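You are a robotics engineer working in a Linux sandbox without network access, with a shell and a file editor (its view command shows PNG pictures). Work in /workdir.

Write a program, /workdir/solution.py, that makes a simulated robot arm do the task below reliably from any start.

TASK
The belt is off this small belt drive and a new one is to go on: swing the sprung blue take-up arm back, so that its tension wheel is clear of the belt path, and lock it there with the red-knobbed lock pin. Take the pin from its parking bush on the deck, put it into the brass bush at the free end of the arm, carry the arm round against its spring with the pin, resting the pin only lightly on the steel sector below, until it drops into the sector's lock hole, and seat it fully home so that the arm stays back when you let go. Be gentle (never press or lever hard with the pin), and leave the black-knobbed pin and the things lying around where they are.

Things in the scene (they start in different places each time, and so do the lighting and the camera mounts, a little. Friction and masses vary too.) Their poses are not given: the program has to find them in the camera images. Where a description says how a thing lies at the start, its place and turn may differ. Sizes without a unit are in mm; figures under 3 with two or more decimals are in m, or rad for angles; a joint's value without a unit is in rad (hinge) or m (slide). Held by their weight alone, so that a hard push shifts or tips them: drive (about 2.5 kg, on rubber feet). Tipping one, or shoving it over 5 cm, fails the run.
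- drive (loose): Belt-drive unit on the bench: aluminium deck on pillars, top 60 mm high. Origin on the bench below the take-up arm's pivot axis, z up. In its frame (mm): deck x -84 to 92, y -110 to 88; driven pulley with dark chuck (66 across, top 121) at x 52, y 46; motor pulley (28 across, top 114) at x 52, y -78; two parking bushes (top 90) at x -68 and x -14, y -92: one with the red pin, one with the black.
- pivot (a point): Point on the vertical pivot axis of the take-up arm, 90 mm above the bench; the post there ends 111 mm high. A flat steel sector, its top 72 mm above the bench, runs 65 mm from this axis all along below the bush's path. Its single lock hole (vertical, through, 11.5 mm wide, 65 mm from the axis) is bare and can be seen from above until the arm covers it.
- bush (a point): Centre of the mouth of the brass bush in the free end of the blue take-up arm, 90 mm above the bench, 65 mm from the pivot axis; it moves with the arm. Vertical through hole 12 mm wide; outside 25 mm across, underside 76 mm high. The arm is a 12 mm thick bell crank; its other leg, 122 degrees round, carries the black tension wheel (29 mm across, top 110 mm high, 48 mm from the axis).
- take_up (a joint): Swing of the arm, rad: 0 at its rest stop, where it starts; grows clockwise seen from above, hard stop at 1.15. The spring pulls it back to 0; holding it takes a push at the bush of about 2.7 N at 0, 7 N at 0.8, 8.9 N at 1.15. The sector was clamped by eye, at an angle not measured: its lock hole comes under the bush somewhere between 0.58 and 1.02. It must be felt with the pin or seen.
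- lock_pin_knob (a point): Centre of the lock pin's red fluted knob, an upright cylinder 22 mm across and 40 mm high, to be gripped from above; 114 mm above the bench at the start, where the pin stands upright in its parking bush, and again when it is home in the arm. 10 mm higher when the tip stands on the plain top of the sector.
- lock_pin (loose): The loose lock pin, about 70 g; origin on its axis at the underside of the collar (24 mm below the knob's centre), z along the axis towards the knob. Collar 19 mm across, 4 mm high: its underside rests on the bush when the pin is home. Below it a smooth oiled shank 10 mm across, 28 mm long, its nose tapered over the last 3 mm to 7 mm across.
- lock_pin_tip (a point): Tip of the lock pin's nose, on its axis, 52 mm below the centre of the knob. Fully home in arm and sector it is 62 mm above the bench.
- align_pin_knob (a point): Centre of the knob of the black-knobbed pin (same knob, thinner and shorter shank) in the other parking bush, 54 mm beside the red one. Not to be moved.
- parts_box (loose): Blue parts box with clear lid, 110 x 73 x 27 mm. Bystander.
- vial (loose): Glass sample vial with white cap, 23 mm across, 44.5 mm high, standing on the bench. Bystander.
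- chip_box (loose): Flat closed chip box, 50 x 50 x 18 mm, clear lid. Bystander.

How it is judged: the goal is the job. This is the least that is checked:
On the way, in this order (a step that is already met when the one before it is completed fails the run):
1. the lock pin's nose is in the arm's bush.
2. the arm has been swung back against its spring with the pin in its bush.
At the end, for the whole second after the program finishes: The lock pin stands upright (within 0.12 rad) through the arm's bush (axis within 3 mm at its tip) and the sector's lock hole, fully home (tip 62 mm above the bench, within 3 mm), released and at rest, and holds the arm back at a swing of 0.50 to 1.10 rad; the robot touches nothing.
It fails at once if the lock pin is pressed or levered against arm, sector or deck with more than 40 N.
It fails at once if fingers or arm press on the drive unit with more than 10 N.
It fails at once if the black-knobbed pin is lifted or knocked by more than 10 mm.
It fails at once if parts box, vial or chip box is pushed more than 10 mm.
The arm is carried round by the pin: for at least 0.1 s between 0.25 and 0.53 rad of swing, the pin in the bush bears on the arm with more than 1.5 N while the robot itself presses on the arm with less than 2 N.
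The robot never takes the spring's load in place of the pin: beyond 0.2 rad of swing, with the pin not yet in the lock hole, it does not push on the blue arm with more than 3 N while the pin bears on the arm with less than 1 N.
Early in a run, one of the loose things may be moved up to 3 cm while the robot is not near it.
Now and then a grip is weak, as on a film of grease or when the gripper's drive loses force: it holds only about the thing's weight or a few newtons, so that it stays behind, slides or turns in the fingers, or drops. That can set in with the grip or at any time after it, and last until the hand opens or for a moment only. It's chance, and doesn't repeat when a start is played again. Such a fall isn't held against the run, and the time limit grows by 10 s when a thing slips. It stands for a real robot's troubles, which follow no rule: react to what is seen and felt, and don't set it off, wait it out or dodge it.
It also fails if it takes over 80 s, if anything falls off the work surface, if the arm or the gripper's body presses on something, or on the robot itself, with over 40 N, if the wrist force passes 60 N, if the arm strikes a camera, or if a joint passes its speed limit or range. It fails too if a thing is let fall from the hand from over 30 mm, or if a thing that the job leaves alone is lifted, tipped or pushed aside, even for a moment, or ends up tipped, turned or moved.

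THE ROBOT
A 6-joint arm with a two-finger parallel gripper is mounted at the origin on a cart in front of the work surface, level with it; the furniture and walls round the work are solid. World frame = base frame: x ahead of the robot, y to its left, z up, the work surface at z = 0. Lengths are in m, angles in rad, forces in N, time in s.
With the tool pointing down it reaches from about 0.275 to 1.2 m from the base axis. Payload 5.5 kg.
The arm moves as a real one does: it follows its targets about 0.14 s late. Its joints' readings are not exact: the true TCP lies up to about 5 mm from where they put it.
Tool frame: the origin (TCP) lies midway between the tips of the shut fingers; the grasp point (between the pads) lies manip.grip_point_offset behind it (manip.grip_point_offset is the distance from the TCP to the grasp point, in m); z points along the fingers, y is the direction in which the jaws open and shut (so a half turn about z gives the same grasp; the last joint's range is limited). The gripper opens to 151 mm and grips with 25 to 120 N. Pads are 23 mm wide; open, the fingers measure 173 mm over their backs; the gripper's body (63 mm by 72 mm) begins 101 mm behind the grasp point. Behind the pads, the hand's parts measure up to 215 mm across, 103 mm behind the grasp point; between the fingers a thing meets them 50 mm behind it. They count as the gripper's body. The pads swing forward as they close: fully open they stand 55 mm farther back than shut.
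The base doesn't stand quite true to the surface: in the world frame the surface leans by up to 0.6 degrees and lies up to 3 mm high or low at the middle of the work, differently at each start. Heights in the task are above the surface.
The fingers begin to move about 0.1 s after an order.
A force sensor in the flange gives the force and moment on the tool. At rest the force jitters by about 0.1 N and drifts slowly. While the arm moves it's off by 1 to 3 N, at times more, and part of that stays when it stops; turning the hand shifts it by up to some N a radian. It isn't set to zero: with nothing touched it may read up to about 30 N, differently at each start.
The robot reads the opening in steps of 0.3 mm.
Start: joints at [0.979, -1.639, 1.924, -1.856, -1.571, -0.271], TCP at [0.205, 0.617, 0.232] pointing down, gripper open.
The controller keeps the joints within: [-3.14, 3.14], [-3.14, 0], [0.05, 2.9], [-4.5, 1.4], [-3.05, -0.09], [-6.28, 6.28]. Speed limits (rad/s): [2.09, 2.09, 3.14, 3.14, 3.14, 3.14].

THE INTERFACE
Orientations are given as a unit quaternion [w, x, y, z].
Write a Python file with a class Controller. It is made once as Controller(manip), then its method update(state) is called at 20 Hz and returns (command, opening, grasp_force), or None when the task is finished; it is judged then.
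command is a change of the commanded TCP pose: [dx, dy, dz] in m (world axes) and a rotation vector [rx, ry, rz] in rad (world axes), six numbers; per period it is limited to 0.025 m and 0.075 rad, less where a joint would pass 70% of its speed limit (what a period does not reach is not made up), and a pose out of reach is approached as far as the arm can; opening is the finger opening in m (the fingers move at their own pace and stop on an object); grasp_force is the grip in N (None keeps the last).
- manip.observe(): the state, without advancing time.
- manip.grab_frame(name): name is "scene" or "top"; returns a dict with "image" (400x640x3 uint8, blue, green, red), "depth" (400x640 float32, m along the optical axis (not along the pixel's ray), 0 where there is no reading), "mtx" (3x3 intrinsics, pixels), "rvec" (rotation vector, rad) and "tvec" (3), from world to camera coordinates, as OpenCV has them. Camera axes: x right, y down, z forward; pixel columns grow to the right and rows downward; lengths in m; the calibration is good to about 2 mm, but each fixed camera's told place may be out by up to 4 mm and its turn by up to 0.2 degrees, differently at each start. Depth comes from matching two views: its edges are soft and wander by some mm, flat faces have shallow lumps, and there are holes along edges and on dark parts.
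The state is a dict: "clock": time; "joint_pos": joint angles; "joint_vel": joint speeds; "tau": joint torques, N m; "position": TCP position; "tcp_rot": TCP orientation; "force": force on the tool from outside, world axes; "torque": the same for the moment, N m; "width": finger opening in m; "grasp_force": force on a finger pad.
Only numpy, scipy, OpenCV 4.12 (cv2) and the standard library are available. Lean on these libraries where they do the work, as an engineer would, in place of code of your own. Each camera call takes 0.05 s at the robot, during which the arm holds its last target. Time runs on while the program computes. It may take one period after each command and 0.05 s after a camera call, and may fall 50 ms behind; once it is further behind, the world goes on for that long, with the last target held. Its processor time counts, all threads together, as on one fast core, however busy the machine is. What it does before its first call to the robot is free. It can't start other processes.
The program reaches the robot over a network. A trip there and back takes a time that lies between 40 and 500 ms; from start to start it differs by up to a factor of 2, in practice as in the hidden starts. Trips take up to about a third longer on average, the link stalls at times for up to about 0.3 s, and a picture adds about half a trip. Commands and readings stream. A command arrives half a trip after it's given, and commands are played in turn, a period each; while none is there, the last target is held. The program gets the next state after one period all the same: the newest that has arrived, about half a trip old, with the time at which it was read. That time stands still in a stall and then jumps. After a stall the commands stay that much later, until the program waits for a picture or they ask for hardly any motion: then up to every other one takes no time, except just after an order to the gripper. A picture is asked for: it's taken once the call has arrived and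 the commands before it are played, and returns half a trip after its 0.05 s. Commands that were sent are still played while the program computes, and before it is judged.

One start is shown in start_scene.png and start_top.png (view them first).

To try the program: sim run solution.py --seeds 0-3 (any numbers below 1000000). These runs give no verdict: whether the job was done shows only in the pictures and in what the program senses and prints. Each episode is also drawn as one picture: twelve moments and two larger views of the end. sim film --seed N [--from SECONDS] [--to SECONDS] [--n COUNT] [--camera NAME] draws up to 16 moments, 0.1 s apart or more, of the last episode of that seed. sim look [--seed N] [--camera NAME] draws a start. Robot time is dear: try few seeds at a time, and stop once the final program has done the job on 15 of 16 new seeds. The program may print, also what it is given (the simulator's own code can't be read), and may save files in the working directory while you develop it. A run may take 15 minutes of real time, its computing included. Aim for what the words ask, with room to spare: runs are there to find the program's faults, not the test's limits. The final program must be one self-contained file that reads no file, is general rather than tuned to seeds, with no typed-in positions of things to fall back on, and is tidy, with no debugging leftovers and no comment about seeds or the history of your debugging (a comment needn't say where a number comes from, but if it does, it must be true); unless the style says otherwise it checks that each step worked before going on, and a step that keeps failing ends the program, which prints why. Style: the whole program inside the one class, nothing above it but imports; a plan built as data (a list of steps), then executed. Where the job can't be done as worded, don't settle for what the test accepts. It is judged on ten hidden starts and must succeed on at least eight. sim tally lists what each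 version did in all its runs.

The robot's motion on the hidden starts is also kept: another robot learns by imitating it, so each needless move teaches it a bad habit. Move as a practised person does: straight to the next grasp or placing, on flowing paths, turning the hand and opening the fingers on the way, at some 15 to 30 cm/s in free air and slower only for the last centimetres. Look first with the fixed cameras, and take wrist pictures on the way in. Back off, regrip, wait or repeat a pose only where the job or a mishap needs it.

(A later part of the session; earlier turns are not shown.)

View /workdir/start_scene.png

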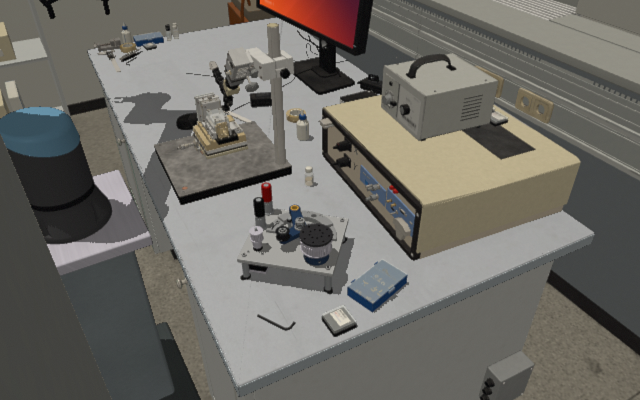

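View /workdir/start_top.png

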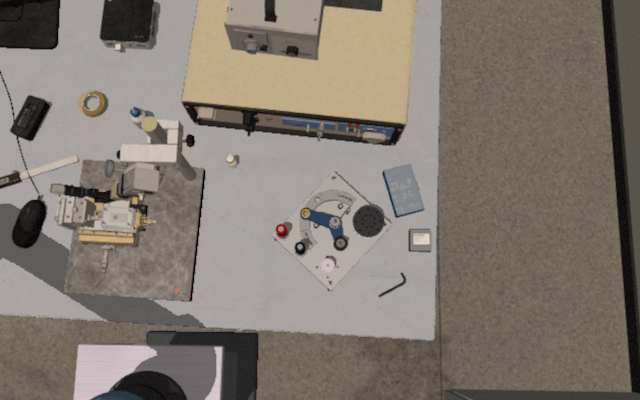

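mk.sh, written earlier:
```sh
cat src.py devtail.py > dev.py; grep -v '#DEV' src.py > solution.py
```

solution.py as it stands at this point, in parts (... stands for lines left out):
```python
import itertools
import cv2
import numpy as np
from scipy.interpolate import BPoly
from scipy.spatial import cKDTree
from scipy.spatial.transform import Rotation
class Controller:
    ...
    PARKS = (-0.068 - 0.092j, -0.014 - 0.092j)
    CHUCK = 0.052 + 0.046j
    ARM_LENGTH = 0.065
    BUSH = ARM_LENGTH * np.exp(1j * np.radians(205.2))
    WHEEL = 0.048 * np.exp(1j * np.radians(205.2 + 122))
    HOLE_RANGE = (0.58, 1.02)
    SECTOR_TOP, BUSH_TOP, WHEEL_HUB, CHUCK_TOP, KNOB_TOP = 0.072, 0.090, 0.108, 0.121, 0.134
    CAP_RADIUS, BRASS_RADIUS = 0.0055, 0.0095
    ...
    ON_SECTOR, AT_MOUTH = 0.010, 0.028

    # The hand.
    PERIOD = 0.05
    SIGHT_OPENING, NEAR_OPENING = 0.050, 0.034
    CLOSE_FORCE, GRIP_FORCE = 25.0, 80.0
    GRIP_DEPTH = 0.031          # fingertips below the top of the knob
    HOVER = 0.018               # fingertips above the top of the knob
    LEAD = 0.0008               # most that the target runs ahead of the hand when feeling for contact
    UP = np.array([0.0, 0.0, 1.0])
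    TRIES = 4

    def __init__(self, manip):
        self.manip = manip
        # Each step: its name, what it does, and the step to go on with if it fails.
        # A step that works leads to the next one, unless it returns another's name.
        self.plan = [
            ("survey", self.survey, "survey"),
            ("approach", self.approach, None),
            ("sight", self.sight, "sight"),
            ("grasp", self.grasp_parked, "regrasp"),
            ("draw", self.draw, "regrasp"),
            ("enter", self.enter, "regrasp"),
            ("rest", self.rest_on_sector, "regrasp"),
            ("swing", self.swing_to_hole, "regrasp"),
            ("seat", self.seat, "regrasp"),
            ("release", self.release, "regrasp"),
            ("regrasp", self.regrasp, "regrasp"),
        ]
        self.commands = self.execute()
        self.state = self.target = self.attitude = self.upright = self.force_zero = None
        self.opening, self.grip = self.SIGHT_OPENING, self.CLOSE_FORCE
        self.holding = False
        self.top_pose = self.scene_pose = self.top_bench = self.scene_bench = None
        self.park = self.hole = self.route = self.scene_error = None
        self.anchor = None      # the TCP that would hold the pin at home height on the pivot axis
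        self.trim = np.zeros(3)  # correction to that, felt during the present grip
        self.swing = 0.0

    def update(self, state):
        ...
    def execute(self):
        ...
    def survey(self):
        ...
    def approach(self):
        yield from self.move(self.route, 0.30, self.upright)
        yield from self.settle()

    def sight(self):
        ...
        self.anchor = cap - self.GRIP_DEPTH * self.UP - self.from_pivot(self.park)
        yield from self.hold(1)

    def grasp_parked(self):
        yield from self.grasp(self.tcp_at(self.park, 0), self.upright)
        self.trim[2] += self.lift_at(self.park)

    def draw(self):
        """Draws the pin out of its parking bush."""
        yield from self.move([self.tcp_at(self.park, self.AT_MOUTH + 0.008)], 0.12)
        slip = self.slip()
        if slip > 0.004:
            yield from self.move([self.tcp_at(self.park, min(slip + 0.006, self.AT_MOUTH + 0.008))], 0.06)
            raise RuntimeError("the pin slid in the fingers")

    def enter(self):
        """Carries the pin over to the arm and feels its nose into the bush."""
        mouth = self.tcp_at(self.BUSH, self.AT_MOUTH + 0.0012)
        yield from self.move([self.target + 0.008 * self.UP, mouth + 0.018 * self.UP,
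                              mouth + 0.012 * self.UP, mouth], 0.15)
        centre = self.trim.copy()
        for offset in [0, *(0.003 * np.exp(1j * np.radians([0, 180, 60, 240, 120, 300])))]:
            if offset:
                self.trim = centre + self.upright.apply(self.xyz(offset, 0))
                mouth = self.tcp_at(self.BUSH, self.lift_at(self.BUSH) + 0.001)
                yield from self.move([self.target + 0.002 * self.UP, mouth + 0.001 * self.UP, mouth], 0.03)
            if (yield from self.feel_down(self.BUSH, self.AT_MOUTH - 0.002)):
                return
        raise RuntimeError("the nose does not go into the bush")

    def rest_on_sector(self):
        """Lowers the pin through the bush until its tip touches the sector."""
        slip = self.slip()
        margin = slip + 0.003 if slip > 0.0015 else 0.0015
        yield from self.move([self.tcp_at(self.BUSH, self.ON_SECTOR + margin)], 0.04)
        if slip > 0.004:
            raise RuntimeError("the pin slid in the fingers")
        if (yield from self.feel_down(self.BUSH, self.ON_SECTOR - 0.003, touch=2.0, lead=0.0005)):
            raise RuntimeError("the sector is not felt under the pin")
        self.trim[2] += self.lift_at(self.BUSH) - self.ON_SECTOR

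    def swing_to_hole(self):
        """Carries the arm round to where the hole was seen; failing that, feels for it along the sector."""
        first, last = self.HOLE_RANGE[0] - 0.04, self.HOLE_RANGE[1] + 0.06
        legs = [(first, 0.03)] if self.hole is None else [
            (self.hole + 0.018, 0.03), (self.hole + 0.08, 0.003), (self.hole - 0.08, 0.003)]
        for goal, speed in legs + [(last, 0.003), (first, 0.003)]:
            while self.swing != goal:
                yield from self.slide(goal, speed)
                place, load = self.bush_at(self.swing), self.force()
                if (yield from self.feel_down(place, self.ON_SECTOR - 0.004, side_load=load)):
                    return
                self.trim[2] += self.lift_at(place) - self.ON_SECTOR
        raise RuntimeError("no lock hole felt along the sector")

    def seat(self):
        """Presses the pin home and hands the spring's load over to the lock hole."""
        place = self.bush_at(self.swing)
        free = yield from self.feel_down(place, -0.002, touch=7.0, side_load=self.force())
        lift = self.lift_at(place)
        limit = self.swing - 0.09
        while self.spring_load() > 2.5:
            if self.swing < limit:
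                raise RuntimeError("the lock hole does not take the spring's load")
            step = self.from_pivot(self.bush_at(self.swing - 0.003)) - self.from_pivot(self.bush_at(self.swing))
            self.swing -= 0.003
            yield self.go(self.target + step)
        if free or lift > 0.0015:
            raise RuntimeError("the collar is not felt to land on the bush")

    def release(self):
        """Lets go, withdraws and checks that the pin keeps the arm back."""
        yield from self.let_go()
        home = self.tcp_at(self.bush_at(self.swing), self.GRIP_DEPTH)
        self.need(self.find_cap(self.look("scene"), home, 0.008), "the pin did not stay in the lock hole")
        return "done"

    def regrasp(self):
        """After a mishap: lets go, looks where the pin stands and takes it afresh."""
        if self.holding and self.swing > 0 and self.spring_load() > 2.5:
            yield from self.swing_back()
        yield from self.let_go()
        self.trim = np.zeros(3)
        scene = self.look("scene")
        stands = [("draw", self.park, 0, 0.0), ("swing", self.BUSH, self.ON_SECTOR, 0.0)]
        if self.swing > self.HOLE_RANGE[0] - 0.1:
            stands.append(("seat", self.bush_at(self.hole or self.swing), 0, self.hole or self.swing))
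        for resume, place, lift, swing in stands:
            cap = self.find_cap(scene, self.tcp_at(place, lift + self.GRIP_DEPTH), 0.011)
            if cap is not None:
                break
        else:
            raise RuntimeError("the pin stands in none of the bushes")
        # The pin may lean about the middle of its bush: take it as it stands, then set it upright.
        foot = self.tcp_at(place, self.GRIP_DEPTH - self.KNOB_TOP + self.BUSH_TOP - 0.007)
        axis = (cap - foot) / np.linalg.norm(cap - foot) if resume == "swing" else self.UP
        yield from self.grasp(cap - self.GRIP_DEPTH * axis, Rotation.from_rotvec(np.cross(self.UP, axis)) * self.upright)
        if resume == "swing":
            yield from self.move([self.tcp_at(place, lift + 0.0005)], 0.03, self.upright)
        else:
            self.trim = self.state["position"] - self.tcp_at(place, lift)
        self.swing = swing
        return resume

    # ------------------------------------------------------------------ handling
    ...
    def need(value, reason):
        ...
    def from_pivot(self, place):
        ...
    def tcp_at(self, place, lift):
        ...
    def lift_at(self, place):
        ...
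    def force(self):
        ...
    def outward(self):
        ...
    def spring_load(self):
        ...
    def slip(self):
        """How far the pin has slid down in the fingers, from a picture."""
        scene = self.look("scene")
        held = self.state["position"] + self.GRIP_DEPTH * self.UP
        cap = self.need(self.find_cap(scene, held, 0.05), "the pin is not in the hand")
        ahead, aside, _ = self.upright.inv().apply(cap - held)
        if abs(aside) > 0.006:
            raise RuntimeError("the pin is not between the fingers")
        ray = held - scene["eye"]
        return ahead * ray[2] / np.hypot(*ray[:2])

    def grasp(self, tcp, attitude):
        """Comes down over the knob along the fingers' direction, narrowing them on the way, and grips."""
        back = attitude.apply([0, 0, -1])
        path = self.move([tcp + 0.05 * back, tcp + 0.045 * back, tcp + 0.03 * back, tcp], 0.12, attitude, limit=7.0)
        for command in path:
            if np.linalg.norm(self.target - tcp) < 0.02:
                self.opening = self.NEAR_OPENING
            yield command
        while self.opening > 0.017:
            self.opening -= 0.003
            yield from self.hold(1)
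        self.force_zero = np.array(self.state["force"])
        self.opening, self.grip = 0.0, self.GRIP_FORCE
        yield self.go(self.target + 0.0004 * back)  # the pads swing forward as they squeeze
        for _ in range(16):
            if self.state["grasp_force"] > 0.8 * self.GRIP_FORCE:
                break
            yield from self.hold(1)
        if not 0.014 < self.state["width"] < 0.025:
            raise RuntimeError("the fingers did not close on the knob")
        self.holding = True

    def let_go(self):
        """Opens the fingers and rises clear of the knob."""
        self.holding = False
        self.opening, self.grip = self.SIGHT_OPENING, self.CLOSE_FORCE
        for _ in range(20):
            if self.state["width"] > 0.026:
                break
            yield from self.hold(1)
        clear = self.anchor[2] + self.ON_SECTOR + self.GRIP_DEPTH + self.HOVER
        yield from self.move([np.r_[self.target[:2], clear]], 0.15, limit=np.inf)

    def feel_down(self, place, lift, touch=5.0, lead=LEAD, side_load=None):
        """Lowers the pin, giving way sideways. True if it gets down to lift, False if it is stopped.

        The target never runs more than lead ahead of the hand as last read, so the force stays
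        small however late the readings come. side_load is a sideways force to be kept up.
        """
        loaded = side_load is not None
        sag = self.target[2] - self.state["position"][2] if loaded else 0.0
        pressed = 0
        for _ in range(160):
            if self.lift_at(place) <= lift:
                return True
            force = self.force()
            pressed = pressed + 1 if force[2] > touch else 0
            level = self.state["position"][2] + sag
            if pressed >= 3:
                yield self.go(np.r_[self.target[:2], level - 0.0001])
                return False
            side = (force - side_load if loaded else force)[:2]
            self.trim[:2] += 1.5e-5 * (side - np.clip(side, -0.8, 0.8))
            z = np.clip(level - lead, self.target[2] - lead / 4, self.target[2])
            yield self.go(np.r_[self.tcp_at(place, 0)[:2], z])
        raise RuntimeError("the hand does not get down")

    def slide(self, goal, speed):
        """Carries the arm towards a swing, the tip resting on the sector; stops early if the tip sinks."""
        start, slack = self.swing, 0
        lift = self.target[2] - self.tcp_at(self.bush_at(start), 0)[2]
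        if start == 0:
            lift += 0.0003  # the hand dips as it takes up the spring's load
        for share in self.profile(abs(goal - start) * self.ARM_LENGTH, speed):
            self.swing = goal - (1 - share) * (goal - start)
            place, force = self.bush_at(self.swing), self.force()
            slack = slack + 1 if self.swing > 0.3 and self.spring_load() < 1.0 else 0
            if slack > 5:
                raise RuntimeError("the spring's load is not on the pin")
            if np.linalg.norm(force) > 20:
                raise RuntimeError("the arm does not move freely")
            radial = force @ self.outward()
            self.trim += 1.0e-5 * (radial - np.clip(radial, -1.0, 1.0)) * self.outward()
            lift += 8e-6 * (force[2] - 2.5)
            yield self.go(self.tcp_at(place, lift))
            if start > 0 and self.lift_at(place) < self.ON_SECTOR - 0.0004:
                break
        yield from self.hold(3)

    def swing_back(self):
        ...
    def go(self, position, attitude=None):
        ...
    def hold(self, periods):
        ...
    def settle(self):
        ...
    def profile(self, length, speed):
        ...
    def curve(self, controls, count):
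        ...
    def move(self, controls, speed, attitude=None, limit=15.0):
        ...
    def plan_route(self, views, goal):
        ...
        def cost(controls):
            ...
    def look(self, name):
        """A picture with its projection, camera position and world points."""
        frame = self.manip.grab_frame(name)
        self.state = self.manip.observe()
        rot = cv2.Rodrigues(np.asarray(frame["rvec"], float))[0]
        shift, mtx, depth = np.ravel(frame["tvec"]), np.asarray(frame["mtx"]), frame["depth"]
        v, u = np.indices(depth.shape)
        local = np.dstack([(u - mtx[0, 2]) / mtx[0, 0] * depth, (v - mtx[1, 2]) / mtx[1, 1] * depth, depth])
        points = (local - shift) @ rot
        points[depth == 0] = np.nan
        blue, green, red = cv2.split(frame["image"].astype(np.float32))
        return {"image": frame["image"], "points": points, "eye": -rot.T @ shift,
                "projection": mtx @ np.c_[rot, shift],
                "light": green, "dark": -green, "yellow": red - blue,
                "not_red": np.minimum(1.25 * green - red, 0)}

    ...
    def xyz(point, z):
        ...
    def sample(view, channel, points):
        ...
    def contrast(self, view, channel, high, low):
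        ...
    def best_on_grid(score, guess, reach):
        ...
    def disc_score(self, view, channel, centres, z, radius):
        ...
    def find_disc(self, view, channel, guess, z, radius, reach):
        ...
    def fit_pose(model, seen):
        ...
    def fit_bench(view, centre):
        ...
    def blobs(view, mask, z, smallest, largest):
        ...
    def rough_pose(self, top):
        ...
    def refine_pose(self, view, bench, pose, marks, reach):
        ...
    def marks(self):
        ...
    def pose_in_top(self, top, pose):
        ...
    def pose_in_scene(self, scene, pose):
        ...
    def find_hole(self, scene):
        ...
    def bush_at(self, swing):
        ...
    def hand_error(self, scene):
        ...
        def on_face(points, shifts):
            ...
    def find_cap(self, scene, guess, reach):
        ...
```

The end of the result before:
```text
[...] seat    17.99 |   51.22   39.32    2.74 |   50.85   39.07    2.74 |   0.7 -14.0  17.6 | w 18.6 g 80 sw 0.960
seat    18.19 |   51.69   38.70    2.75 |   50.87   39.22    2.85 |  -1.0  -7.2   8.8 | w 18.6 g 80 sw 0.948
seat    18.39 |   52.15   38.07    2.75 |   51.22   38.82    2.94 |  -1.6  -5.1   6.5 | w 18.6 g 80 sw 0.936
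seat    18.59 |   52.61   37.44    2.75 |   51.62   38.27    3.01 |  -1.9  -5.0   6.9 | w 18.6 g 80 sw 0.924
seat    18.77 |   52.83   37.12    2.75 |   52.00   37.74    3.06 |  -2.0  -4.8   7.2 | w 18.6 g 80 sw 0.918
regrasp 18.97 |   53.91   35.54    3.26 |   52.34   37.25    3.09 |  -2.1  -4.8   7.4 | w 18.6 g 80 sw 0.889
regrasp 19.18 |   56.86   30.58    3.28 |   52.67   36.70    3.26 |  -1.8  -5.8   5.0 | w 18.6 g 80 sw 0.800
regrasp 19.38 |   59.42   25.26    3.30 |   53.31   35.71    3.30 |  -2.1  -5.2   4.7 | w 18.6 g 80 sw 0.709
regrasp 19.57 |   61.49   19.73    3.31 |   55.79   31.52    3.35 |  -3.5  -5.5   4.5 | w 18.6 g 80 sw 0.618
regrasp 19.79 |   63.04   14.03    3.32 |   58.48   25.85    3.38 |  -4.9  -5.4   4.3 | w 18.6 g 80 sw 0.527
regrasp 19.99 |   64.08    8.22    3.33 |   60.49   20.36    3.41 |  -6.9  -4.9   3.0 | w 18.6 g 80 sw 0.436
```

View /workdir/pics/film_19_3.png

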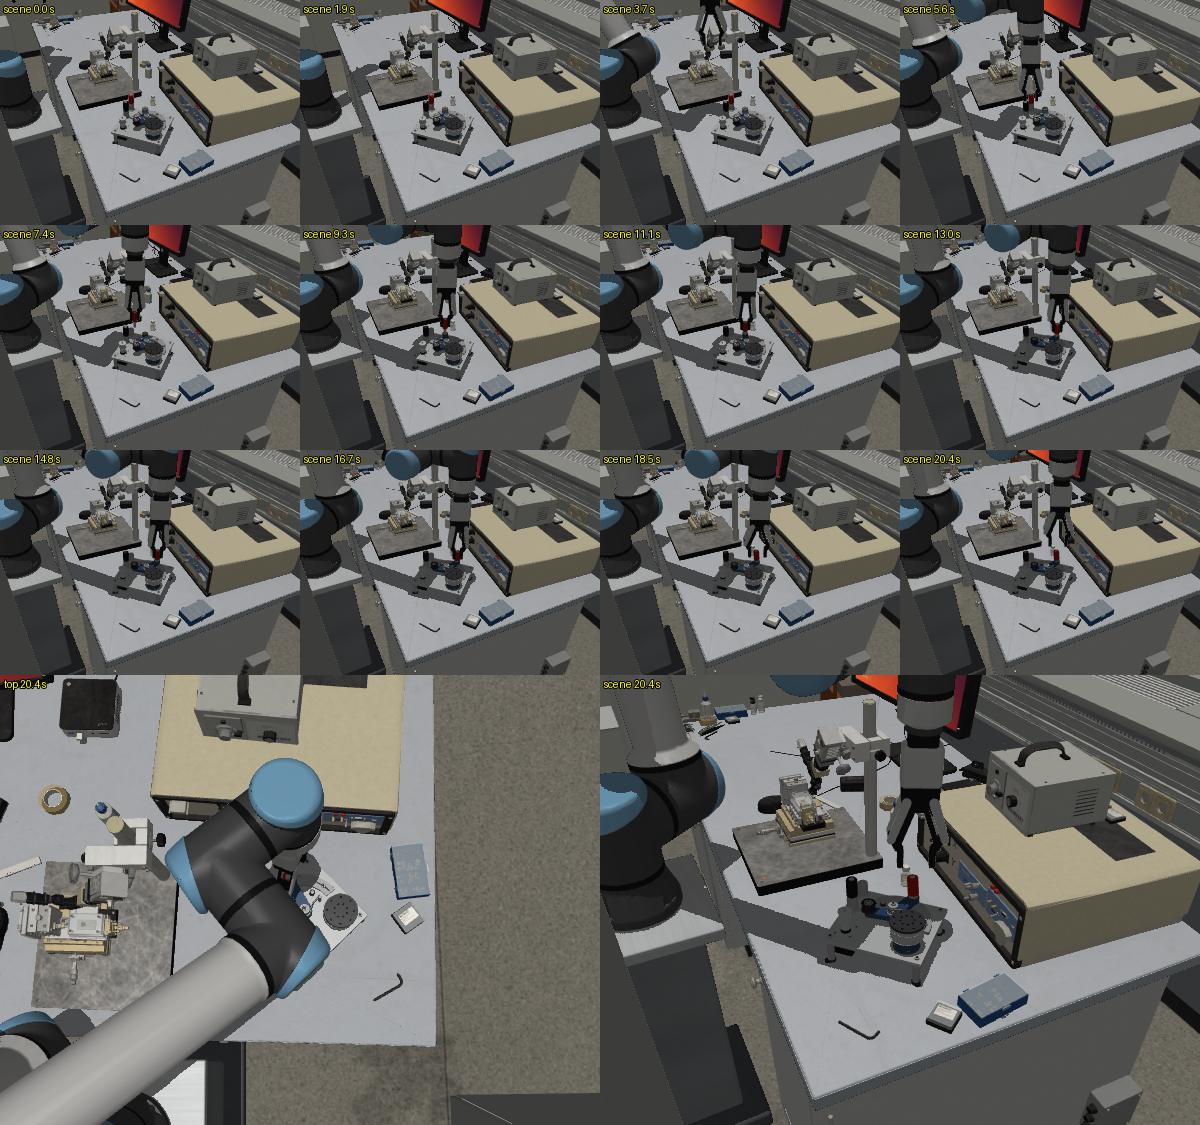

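```bash
cd /workdir; python3 - <<'E'
s=open('src.py').read()
s=s.replace("(self.hole + 0.018, 0.03), (self.hole + 0.08, 0.003), (self.hole - 0.08, 0.003)]","(self.hole + self.TIP_LAG, 0.03), (self.hole + 0.10, 0.003), (self.hole - 0.06, 0.003)]")
s=s.replace("    UP = np","    TIP_LAG = 0.036             # swing by which the spring holds the pin's tip back from the target\n    UP = np")
s=s.replace("self.HOLE_RANGE[1] + 0.06","self.HOLE_RANGE[1] + 0.08")
s=s.replace('''held = self.state["position"] + self.GRIP_DEPTH * self.UP''','''held = self.state["position"] + (self.GRIP_DEPTH - 0.0017) * self.UP  # squeezing advances the pads''')
s=s.replace("margin = slip + 0.003 if slip > 0.0015 else 0.0015","margin = 0.0015 + max(slip, 0)")
open('src.py','w').write(s)
E
cat >> devtail.py <<'E'
    def execute(s):
        yield from super().execute()
        if not INSPECT or s.anchor is None: return
        s.tag='inspect';s.holding=False
        yield from s.move([s.target+[0,0,.06],[.33,-.2,.3],[.31,0.05,.32]],.3,limit=99);yield from s.hold(4)
        A=[];b=[]
        for nm,bench,pose in(('top',s.top_bench,s.top_pose),('scene',s.scene_bench,s.scene_pose)):
            v=s.look(nm);o,w=pose;blk=sum(s.PARKS)-s.park
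            def loc(ch,c,z,r,re): return (s.find_disc(v,ch,o+w*c,bench(o+w*c)+z,r,re)[0]-o)/w
            c=loc('not_red',s.bush_at(s.swing),.134,.0055,.012);e=(complex(*v['eye'][:2])-o)/w
            d=s.xyz(c-e,.134-v['eye'][2]);d/=np.linalg.norm(d);M=np.eye(3)-np.outer(d,d);A.append(M);b.append(M@s.xyz(c,.134))
            if nm=='top':
                sw=-np.angle(loc('dark',s.WHEEL*np.exp(-1j*s.swing),.105,.0145,.006)/s.WHEEL);sw2=-np.angle(loc('light',s.WHEEL*np.exp(-1j*s.swing),.108,.008,.006)/s.WHEEL)
                mv=np.array([loc('light',blk,.134,.0055,.006)-blk,loc('dark',s.CHUCK,.121,.033,.006)-s.CHUCK])
            h=v['projection']@np.r_[s.xyz(o+w*s.bush_at(s.swing),.1),1];cv2.imwrite('runs/%s_%s.png'%(s.id,nm),cv2.resize(cv2.getRectSubPix(v['image'],(80,80),tuple(np.round(h[:2]/h[2])+.5)),None,fx=6,fy=6,interpolation=cv2.INTER_CUBIC))
        p=np.linalg.solve(sum(A),sum(b));c=complex(*p[:2]);hole=s.bush_at(s.hole or s.swing)
        print('INSPECT swing %.3f %.3f cap z %.1f cap-hole(rad,back)'%(sw,sw2,p[2]*1e3),np.round((c-hole)/hole*65,1),'tilt/hole %.3f tilt/bush %.3f'%((abs(c-hole)-.00075)/.062,abs(c-s.bush_at((sw+sw2)/2))/.051),'drive moved',abs(mv)*1e3)
INSPECT=True
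E
sh mk.sh; sim run dev.py --seeds 0-5 | grep -v -e peaks -e drawn
```

```text
seed 0: ran (24.03 s)
  printed:
    id 9295
     0.3 survey (0.484-0.382j) -154.5619 (-0.014-0.092j) 0.644 6.5276
     4.8 cap 6.0799 [-0.    0.45  0.  ]
     4.8 sight 6.9871 [-4.27 -2.5  12.1 ]
     6.2 grasp 0.0181 69.6945 [-1.54  1.51  6.88]
     7.1 cap 5.6387 [-2.05 -0.55 -0.  ]
     9.7 cap 6.1583 [-0.71 -0.54 -0.  ]
     11.8 sector 10.5157 [0.06 0.   0.62]
     13.8 over hole 0.68 10.1457 6.8525 [0.06 0.   1.13]
     17.7 seat False -0.0112 [ 0.07 -0.01  1.13]
     19.7 cap 7.6341 [ 2.25 -3.12 -0.  ]
    19.7 s: arm locked back at 0.64 rad.
    INSPECT swing 0.609 0.623 cap z 134.6 cap-hole(rad,back) (0.7+5.1j) tilt/hole 0.071 tilt/bush 0.065 drive moved [0.2  0.45]
    {'survey': 0.1, 'approach': 2.5, 'sight': 0.7, 'grasp': 5.0, 'draw': 7.2, 'enter': 2.5, 'rest': 4.6, 'swing': 9.5, 'seat': 15.3, 'release': 6.3, 'inspect': 2.5}
seed 1: ran (23.68 s)
  printed:
    id 2759
     0.3 survey (0.494-0.282j) -111.7463 (-0.014-0.092j) 0.88 5.8932
     4.6 cap 8.1014 [-0.11  0.26  0.  ]
     4.6 sight 8.6562 [-3.21  5.52 14.93]
     6.0 grasp 0.0178 80.4429 [-3.13  2.96 12.88]
     6.9 cap 5.708 [-2.97  0.12  0.  ]
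     9.5 cap 5.2738 [-0.52 -0.22 -0.  ]
     11.2 sector 10.4721 [0.   0.01 0.64]
     13.7 over hole 0.916 10.3916 7.8947 [0.   0.03 1.11]
     17.4 seat False 0.3499 [-0.02  0.09  1.11]
     19.8 cap 5.9042 [-1.54 -4.34 -0.  ]
    19.8 s: arm locked back at 0.85 rad.
    INSPECT swing 0.831 0.838 cap z 133.8 cap-hole(rad,back) (-0.2+5.6j) tilt/hole 0.079 tilt/bush 0.052 drive moved [0.6  0.72]
    {'survey': 0.2, 'approach': 2.6, 'sight': 0.2, 'grasp': 16.8, 'draw': 13.6, 'enter': 2.4, 'rest': 5.1, 'swing': 11.4, 'seat': 25.2, 'release': 6.0, 'inspect': 3.0}
seed 2: ran (25.34 s, 0.1 s of it while the program computed)
  printed:
    id 692
     0.4 survey (0.45-0.318j) -119.5595 (-0.068-0.092j) 0.948 6.3511
     4.9 cap 8.3152 [ 0.04 -0.45 -0.  ]
     4.9 sight 8.646 [-1.62 -2.23 18.4 ]
     6.4 grasp 0.0178 80.2656 [-0.84  1.12  6.2 ]
     7.3 cap 7.8531 [-1.97 -0.07 -0.  ]
     10.0 cap 7.67 [0.26 0.11 0.  ]
     11.9 sector 10.3126 [ 0.05 -0.01  0.72]
     14.5 over hole 0.984 10.3417 8.1978 [ 0.04 -0.01  1.03]
     18.9 seat False 0.286 [0.46 0.01 1.03]
     21.3 cap 7.7488 [ 1.66 -4.98 -0.  ]
    21.3 s: arm locked back at 0.94 rad.
    INSPECT swing 0.899 0.917 cap z 134.3 cap-hole(rad,back) (-0.2+6.8j) tilt/hole 0.097 tilt/bush 0.082 drive moved [0.45 0.63]
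    {'survey': 0.1, 'approach': 2.2, 'sight': 0.6, 'grasp': 16.3, 'draw': 6.4, 'enter': 2.3, 'rest': 4.6, 'swing': 11.3, 'seat': 14.6, 'release': 8.8, 'inspect': 3.4}
seed 3: ran (23.1 s, 0.11 s of it while the program computed)
  printed:
    id 8491
     0.2 survey (0.437-0.368j) -137.2031 (-0.068-0.092j) 0.808 6.9143
     4.7 cap 5.1249 [-0.45 -0.02 -0.  ]
     4.7 sight 7.9739 [ 0.08 -0.41 15.01]
     6.0 grasp 0.0184 68.8112 [-2.26  2.63 11.81]
     6.9 cap 5.1372 [-2.15  0.08  0.  ]
     9.2 cap 4.7658 [ 0.73 -0.33 -0.  ]
     10.8 sector 10.4364 [-0.01 -0.02  0.52]
     13.1 over hole 0.844 10.2556 7.585 [-0.02 -0.02  0.96]
     17.0 seat False 0.2157 [ 0.22 -0.02  0.96]
     19.1 cap 4.8008 [ 3.91 -5.47 -0.  ]
    19.1 s: arm locked back at 0.79 rad.
    INSPECT swing 0.743 0.764 cap z 135.2 cap-hole(rad,back) (-0.3+7.3j) tilt/hole 0.106 tilt/bush 0.075 drive moved [0.6  1.28]
    {'survey': 0.1, 'approach': 3.4, 'sight': 0.1, 'grasp': 10.8, 'draw': 12.3, 'enter': 2.4, 'rest': 4.3, 'swing': 10.3, 'seat': 16.7, 'release': 5.4, 'inspect': 3.2}
seed 4: ran (24.51 s, 0.06 s of it while the program computed)
  printed:
    id 21028
     0.3 survey (0.472-0.331j) -151.5971 (-0.068-0.092j) 0.764 6.8599
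     5.1 cap 4.174 [ 0.54 -0.26 -0.  ]
     5.1 sight 7.0897 [-0.85  3.45  9.76]
     6.5 grasp 0.0184 73.8538 [-1.99  1.47  6.92]
     7.4 cap 4.6456 [-1.34 -0.02 -0.  ]
     10.0 cap 4.3942 [1.69 0.74 0.  ]
     11.8 sector 10.3149 [0.   0.   0.61]
     14.0 over hole 0.8 10.2312 7.4803 [-0.01 -0.    0.92]
     18.0 seat False 0.1222 [0.18 0.05 0.92]
     20.4 cap 4.4539 [ 3.61 -2.19 -0.  ]
    20.4 s: arm locked back at 0.73 rad.
    INSPECT swing 0.684 0.704 cap z 134.5 cap-hole(rad,back) (0.3+7.5j) tilt/hole 0.108 tilt/bush 0.058 drive moved [0.28 0.4 ]
    {'survey': 0.2, 'approach': 4.1, 'sight': 0.8, 'grasp': 6.4, 'draw': 7.4, 'enter': 2.4, 'rest': 4.0, 'swing': 10.2, 'seat': 22.7, 'release': 5.8, 'inspect': 2.6}
seed 5: ran (30.04 s, 0.1 s of it while the program computed)
  printed:
    id 4237
     0.5 survey (0.458-0.362j) -142.2023 (-0.068-0.092j) 0.996 7.7567
     5.1 cap 8.7681 [ 0.36 -0.17 -0.  ]
     5.1 sight 8.4379 [-1.92  0.48  8.05]
     6.5 grasp 0.0175 80.3244 [-1.02  1.43  8.58]
     7.4 cap 7.663 [-1.43 -0.21 -0.  ]
     10.0 cap 7.3621 [0.8  0.29 0.  ]
    13.8 s: rest failed: the sector is not felt under the pin
     15.1 cap 0.1455 [-13.33  -0.11  -0.  ]
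     15.1 cap 9.3842 [ 0.36 -0.17 -0.  ]
     16.4 grasp 0.0184 68.7709 [-1.97  1.72  8.36]
     19.6 over hole 1.032 11.1824 8.8065 [-0.02 -0.01  0.  ]
     23.8 seat False 1.0927 [ 0.24 -0.01  0.  ]
     25.9 cap 8.384 [ 5.68 -2.02 -0.  ]
    25.9 s: arm locked back at 0.98 rad.
    INSPECT swing 0.934 0.949 cap z 134.2 cap-hole(rad,back) (0.4+6.9j) tilt/hole 0.100 tilt/bush 0.067 drive moved [0.28 0.  ]
    {'survey': 0.2, 'approach': 3.7, 'sight': 0.7, 'grasp': 16.1, 'draw': 8.8, 'enter': 2.0, 'rest': 1.6, 'regrasp': 8.8, 'swing': 11.5, 'seat': 16.2, 'release': 6.5, 'inspect': 3.4}
6 run
```

```bash
cd /workdir; python3 - <<'E'
import re
s=open('src.py').read()
def rep(a,b):
    global s
    assert s.count(a)==1,a
    s=s.replace(a,b)
def meth(name,new):
    global s
    m=re.search(r'    def %s\(.*?\n\n(?=    (def|@|#) ?)'%name,s,re.S);s=s[:m.start()]+new.strip('\n')+'\n\n'+s[m.end():]
rep('''            ("enter", self.enter, "regrasp"),
''','''            ("enter", self.enter, "recheck"),
            ("lower", self.lower, "regrasp"),
''')
rep('''            ("regrasp", self''','''            ("recheck", self.recheck, "regrasp"),
            ("regrasp", self''')
rep('''        self.anchor = None      # the''','''        self.anchor = None       # the''')
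rep('''        self.swing = 0.0
''','''        self.slid = 0.0          # how far the pin has slid down in the fingers
        self.swing = 0.0         # where on the arm's arc the target is
        self.side_load = np.zeros(3)  # the spring's pull on the hand ...
        self.sag = 0.0           # ... and how far that draws the hand below its target
''')
meth('draw','''
    def draw(self):
        """Draws the pin out of its parking bush."""
        yield from self.move([self.tcp_at(self.park, self.AT_MOUTH + 0.008)], 0.12)
        if self.has_slid():
            parked = self.tcp_at(self.park, 0.006)
            if parked[2] < self.target[2]:
                yield from self.move([parked], 0.06)
            raise RuntimeError("the pin slid in the fingers")
''')
meth('rest_on_sector','''
    def lower(self):
        """Lowers the pin through the bush to just above the sector."""
        slid = self.has_slid()
        yield from self.move([self.tcp_at(self.BUSH, self.ON_SECTOR + (0.003 if slid else 0.0015))], 0.04)
        if slid or self.state["grasp_force"] < self.GRIP_FORCE / 2:
            raise RuntimeError("the pin is loose in the fingers")

    def rest_on_sector(self):
        if (yield from self.feel_down(self.BUSH, self.ON_SECTOR - 0.003, touch=2.0, lead=0.0005)):
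            raise RuntimeError("the sector is not felt under the pin")
        self.note("sector", self.lift_at(self.BUSH) * 1e3, self.trim * 1e3) #DEV
        self.trim[2] += self.lift_at(self.BUSH) - self.ON_SECTOR
''')
rep('''place, load = self.bush_at(self.swing), self.force()
''','''place = self.bush_at(self.swing)
                self.side_load, self.sag = self.force(), self.target[2] - self.state["position"][2]
''')
rep(", side_load=load)",")")
meth('seat','''
    def seat(self):
        """Presses the pin home and hands the spring's load over to the lock hole."""
        place = self.bush_at(self.swing)
        yield from self.feel_down(place, 0.0015, touch=7.0, lead=0.0013)
        free = yield from self.feel_down(place, -0.003, touch=6.0, lead=0.0006)
        lift = self.lift_at(place)
        self.note("seat", free, lift * 1e3, self.trim * 1e3) #DEV
        offset, limit = self.target - self.tcp_at(place, 0), self.swing - 0.11
        while self.spring_load() > 3.0:
            if self.swing < limit:
                raise RuntimeError("the lock hole does not take the spring's load")
            self.swing -= 0.003
            yield self.go(self.tcp_at(self.bush_at(self.swing), 0) + offset)
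        if free or lift > 0.0015:
            raise RuntimeError("the collar is not felt to land on the bush")
''')
meth('release','''
    def release(self):
        """Lets go, withdraws and checks that the pin keeps the arm back."""
        yield from self.let_go()
        _, lift = self.need(self.find_locked_pin(self.look("scene")), "the pin did not stay in the lock hole")
        if lift > 0.003:
            raise RuntimeError("the pin stands proud of the bush")
        return "done"

    def recheck(self):
        """After missing the bush: rises a little and looks how the pin sits in the fingers."""
        yield from self.move([self.target + 0.01 * self.UP], 0.05, limit=np.inf)
        if self.has_slid():
            yield from self.move([self.target + self.slid * self.UP], 0.05)
        return "enter"
''')
meth('regrasp','''
    def regrasp(self):
        """After a slip: lets go, looks where the pin stands and takes it afresh."""
        if self.holding and self.swing > 0 and self.spring_load() > 3.0:
            yield from self.swing_back()
        yield from self.let_go()
        self.trim, self.side_load, self.slid, self.sag = np.zeros(3), np.zeros(3), 0.0, 0.0
        scene = self.look("scene")
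        locked = self.find_locked_pin(scene) if self.swing > self.HOLE_RANGE[0] - 0.1 else None
        if locked is not None:
            self.swing += self.TIP_LAG
            yield from self.grasp_leaning(*locked)
            self.side_load, self.sag = self.force(), self.target[2] - self.state["position"][2]
            return "seat"
        self.swing = 0.0
        cap = self.find_cap(scene, self.tcp_at(self.BUSH, self.ON_SECTOR + self.GRIP_DEPTH), 0.011)
        if cap is not None:
            yield from self.grasp_leaning(cap, self.ON_SECTOR)
            return "rest"
        cap = self.find_cap(scene, self.tcp_at(self.park, self.GRIP_DEPTH), 0.011)
        self.need(cap, "the pin stands in none of the bushes")
        return "grasp"
''')
meth('slip','''
    def height_over(self, scene, cap, expected):
        """How far above the expected point a cap must be to look as if it lay at cap, level with it."""
        ray = expected - scene["eye"]
        return -ray[2] * ((cap - expected)[:2] @ ray[:2]) / (ray[:2] @ ray[:2])

    def has_slid(self):
        """Measures in a picture how far the pin has slid down in the fingers; True if too far."""
        scene = self.look("scene")
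        held = self.state["position"] + (self.GRIP_DEPTH - 0.0017) * self.UP  # squeezing advances the pads
        cap = self.need(self.find_cap(scene, held, 0.05), "the pin is not in the hand")
        if abs(self.upright.inv().apply(cap - held)[1]) > 0.006:
            raise RuntimeError("the pin is not between the fingers")
        self.slid = max(-self.height_over(scene, cap, held) - 0.001, 0.0)
        return self.slid > 0.004

    def find_locked_pin(self, scene):
        """Cap and lift of the free pin in the lock hole, where the spring leans it back; None if not there."""
        home = self.tcp_at(self.bush_at(self.swing - 0.08), self.GRIP_DEPTH)
        cap = self.find_cap(scene, home, 0.016)
        if cap is None:
            return None
        lift, ray = self.height_over(scene, cap, home), cap - scene["eye"]
        self.note("locked lift", lift * 1e3) #DEV
        return cap + ray / ray[2] * lift, lift
''')
meth('grasp','''
    def grasp(self, tcp, attitude):
        """Comes down over the knob along the fingers' direction, narrowing them on the way, and grips."""
        back = attitude.apply([0, 0, -1])
        way_down = [tcp + height * back for height in (0.05, 0.045, 0.03, 0)]
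        for command in self.move(way_down, 0.12, attitude, limit=7.0):
            if np.linalg.norm(self.target - tcp) < 0.02:
                self.opening = self.NEAR_OPENING
            yield command
        while self.opening > 0.017:
            self.opening -= 0.003
            yield from self.hold(1)
        self.force_zero = np.array(self.state["force"])
        self.opening = 0.0
        yield from self.hold_until(lambda: self.state["grasp_force"] > 0.6 * self.CLOSE_FORCE)
        self.note("grasp", self.state["width"], self.state["grasp_force"], self.force()) #DEV
        if not 0.014 < self.state["width"] < 0.026:
            raise RuntimeError("the fingers did not close on the knob")
        self.holding, self.grip = True, self.GRIP_FORCE

    def grasp_leaning(self, cap, lift):
        """Takes the pin as it leans in the arm's bush, and sets it upright."""
        place = self.bush_at(self.swing)
        foot = self.tcp_at(self.bush_at(max(self.swing - 1.5 * self.TIP_LAG, 0)),
                           self.GRIP_DEPTH - self.KNOB_TOP + self.BUSH_TOP - 0.007)
        axis = (cap - foot) / np.linalg.norm(cap - foot)
        lean = Rotation.from_rotvec(np.cross(self.UP, axis))
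        yield from self.grasp(cap - self.GRIP_DEPTH * axis, lean * self.upright)
        self.trim[2] = 0.001  # squeezing advances the pads
        yield from self.move([self.tcp_at(place, lift + 0.0005)], 0.02, self.upright)
        yield from self.hold(4)
''')
meth('let_go','''
    def let_go(self):
        """Eases the fingers open and rises clear of the knob."""
        self.holding, self.grip = False, self.CLOSE_FORCE
        for self.opening in np.arange(0.021, 0.030, 0.0004): #DEV
            yield from self.hold(1) #DEV
        self.opening = self.SIGHT_OPENING
        yield from self.hold_until(lambda: self.state["width"] > 0.026)
        clear = self.anchor[2] + self.ON_SECTOR + self.GRIP_DEPTH + self.HOVER
        yield from self.move([np.r_[self.target[:2], clear]], 0.15, self.upright, limit=np.inf)
''')
rep("lead=LEAD, side_load=None)","lead=0.0008)")
rep("    LEAD = 0.0008               # most that the target runs ahead of the hand when feeling for contact\n","")
rep(" side_load is a sideways force to be kept up.","")
rep('''        loaded = side_load is not None
        sag = self.target[2] - self.state["position"][2] if loaded else 0.0
''','')
rep("[2] + sag\n","[2] + self.sag\n")
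rep("(force - side_load if loaded else force)","(force - self.side_load)")
rep("            lift += 8e-6 * (force[2] - 2.5)\n","            lift += 9e-6 * (force[2] - (4.5 if searching else 2.5))\n")
rep("if start > 0 and self.lift_at","if searching and self.lift_at")
rep("        if start == 0:\n","        searching = start > 0\n        if not searching:\n")
meth('settle','''
    def hold_until(self, condition):
        """Waits for a condition, at most 1.2 s."""
        for _ in range(24):
            if condition():
                return
            yield from self.hold(1)
''')
rep('''        yield from self.settle()
''','''        yield from self.hold_until(lambda: np.linalg.norm(self.state["position"] - self.target) < 0.003)
        if np.linalg.norm(self.state["position"] - self.target) > 0.003:
            raise RuntimeError("the hand did not get to the pin")
''')
rep('''        mouth = self.tcp_at(self.BUSH, self.AT_MOUTH + 0.0012)''','''        mouth = self.tcp_at(self.BUSH, self.AT_MOUTH + 0.0014)''')
open('src.py','w').write(s)
E
sh mk.sh; sim run dev.py --seeds 2-5 | grep -v -e peaks -e drawn
```

```text
seed 2: ran (25.22 s, 0.11 s of it while the program computed)
  printed:
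    id 692
     0.4 survey (0.45-0.318j) -119.5595 (-0.068-0.092j) 0.948 6.3511
     4.9 cap 8.3135 [-0.15 -0.37 -0.  ]
     4.9 sight 8.6416 [-1.45 -2.11 18.61]
     6.3 grasp 0.0208 19.4166 [-0.99  1.23 10.01]
     7.2 cap 7.6625 [-2.6  -0.03 -0.  ]
     10.0 cap 7.806 [ 0.19 -0.07 -0.  ]
     11.4 sector 10.9834 [ 0.01 -0.    0.05]
     14.0 over hole 0.984 10.3596 7.9707 [ 0.   -0.01  1.03]
     18.4 seat False 0.4538 [0.53 0.09 1.03]
     21.2 cap 7.7252 [-0.49 -1.74 -0.  ]
     21.2 locked lift -0.4315
    21.2 s: arm locked back at 0.95 rad.
    INSPECT swing 0.899 0.913 cap z 134.2 cap-hole(rad,back) (-0+7j) tilt/hole 0.101 tilt/bush 0.084 drive moved [0.45 0.63]
    {'survey': 0.1, 'approach': 2.2, 'sight': 0.6, 'grasp': 1.7, 'draw': 10.1, 'enter': 1.8, 'lower': 0.6, 'rest': 4.5, 'swing': 10.9, 'seat': 11.1, 'release': 7.5, 'inspect': 3.6}
seed 3: ran (29.42 s, 0.12 s of it while the program computed)
  printed:
    id 8491
     0.2 survey (0.437-0.368j) -137.2031 (-0.068-0.092j) 0.808 6.9143
     4.7 cap 5.1205 [-0.63  0.06  0.  ]
     4.7 sight 7.9851 [ 0.33 -0.39 15.23]
     6.0 grasp 0.0205 24.8103 [-1.65  1.61  7.38]
     6.8 cap 4.7931 [-1.69 -0.34 -0.  ]
    7.2 s: enter failed: the pin slipped out of the fingers
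     8.1 cap 5.0485 [-62.68 -24.17  -0.  ]
    8.1 s: recheck failed: the pin is not between the fingers
     10.1 cap 0.0 [-17.17  -6.58  -0.  ]
     10.1 cap 5.0053 [0. 0. 0.]
     11.6 grasp 0.0205 24.4696 [-0.68  1.2   3.79]
     12.4 cap 4.6749 [-1.69 -0.34 -0.  ]
     15.2 cap 5.0137 [ 1.46 -0.65 -0.  ]
     16.6 sector 10.6794 [0.   0.   0.26]
     18.9 over hole 0.844 10.2789 7.6521 [0.   0.   0.94]
     22.6 seat False 0.4168 [0.51 0.   0.94]
     25.4 cap 4.5929 [ 0.95 -1.3  -0.  ]
     25.4 locked lift 0.5552
    25.4 s: arm locked back at 0.80 rad.
    INSPECT swing 0.744 0.764 cap z 135.1 cap-hole(rad,back) (-0.2+6.8j) tilt/hole 0.098 tilt/bush 0.065 drive moved [0.6  1.28]
    {'survey': 0.1, 'approach': 3.2, 'sight': 0.4, 'grasp': 3.7, 'draw': 11.6, 'enter': 2.3, 'recheck': 1.5, 'regrasp': 1.1, 'lower': 1.0, 'rest': 5.3, 'swing': 10.4, 'seat': 11.6, 'release': 5.8, 'inspect': 3.3}
seed 4: ran (25.23 s, 0.07 s of it while the program computed)
  printed:
    id 21028
     0.3 survey (0.472-0.331j) -151.5971 (-0.068-0.092j) 0.764 6.8599
     5.2 cap 4.1956 [ 0.09 -0.27 -0.  ]
     5.2 sight 7.0581 [-1.7  3.3  9.3]
     6.5 grasp 0.0205 24.5057 [-0.52  0.9   3.34]
     7.4 cap 4.6665 [-0.71 -0.1  -0.  ]
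     10.0 cap 4.4434 [1.6  0.56 0.  ]
     11.7 sector 10.6991 [0.1  0.02 0.23]
     13.9 over hole 0.8 10.2513 7.5641 [0.1  0.02 0.93]
     18.1 seat False 0.3403 [0.26 0.1  0.93]
     21.1 cap 4.2592 [2.22 1.37 0.  ]
     21.1 locked lift 1.6205
    21.1 s: arm locked back at 0.75 rad.
    INSPECT swing 0.684 0.702 cap z 134.8 cap-hole(rad,back) (1.4+7.9j) tilt/hole 0.117 tilt/bush 0.072 drive moved [0.28 0.2 ]
    {'survey': 0.2, 'approach': 3.2, 'sight': 0.6, 'grasp': 2.1, 'draw': 7.0, 'enter': 2.8, 'lower': 1.6, 'rest': 4.9, 'swing': 10.1, 'seat': 13.2, 'release': 7.5, 'inspect': 2.5}
seed 5: ran (29.35 s, 0.07 s of it while the program computed)
  printed:
    id 4237
     0.5 survey (0.458-0.362j) -142.2023 (-0.068-0.092j) 0.996 7.7567
     5.1 cap 8.7681 [ 0.36 -0.17 -0.  ]
     5.1 sight 8.4379 [-1.92  0.48  8.05]
     6.4 grasp 0.0205 24.8766 [-1.85  1.97  7.44]
    6.5 s: draw failed: the hand met something on its way
     8.8 cap 0.0 [-17.31  -6.19  -0.  ]
     8.8 cap 8.9852 [0. 0. 0.]
     10.2 grasp 0.0205 24.4971 [-0.91  1.15  3.99]
     11.2 cap 7.5284 [-2.32 -0.23 -0.  ]
     13.7 cap 7.5969 [-0.63  0.08  0.  ]
     15.2 sector 10.9338 [0.01 0.01 0.21]
     17.9 over hole 1.032 10.6171 8.3238 [-0.03 -0.01  1.15]
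     22.2 seat False 0.6407 [ 0.41 -0.01  1.15]
     25.1 cap 8.0651 [0.97 0.65 0.  ]
     25.1 locked lift 0.7035
    25.1 s: arm locked back at 0.98 rad.
    INSPECT swing 0.931 0.949 cap z 134.0 cap-hole(rad,back) (1.7+8.1j) tilt/hole 0.121 tilt/bush 0.093 drive moved [0.28 0.  ]
    {'survey': 0.2, 'approach': 3.8, 'sight': 0.7, 'grasp': 1.8, 'draw': 20.6, 'regrasp': 2.8, 'enter': 2.3, 'lower': 1.1, 'rest': 5.5, 'swing': 10.7, 'seat': 11.4, 'release': 7.4, 'inspect': 3.0}
4 run
```

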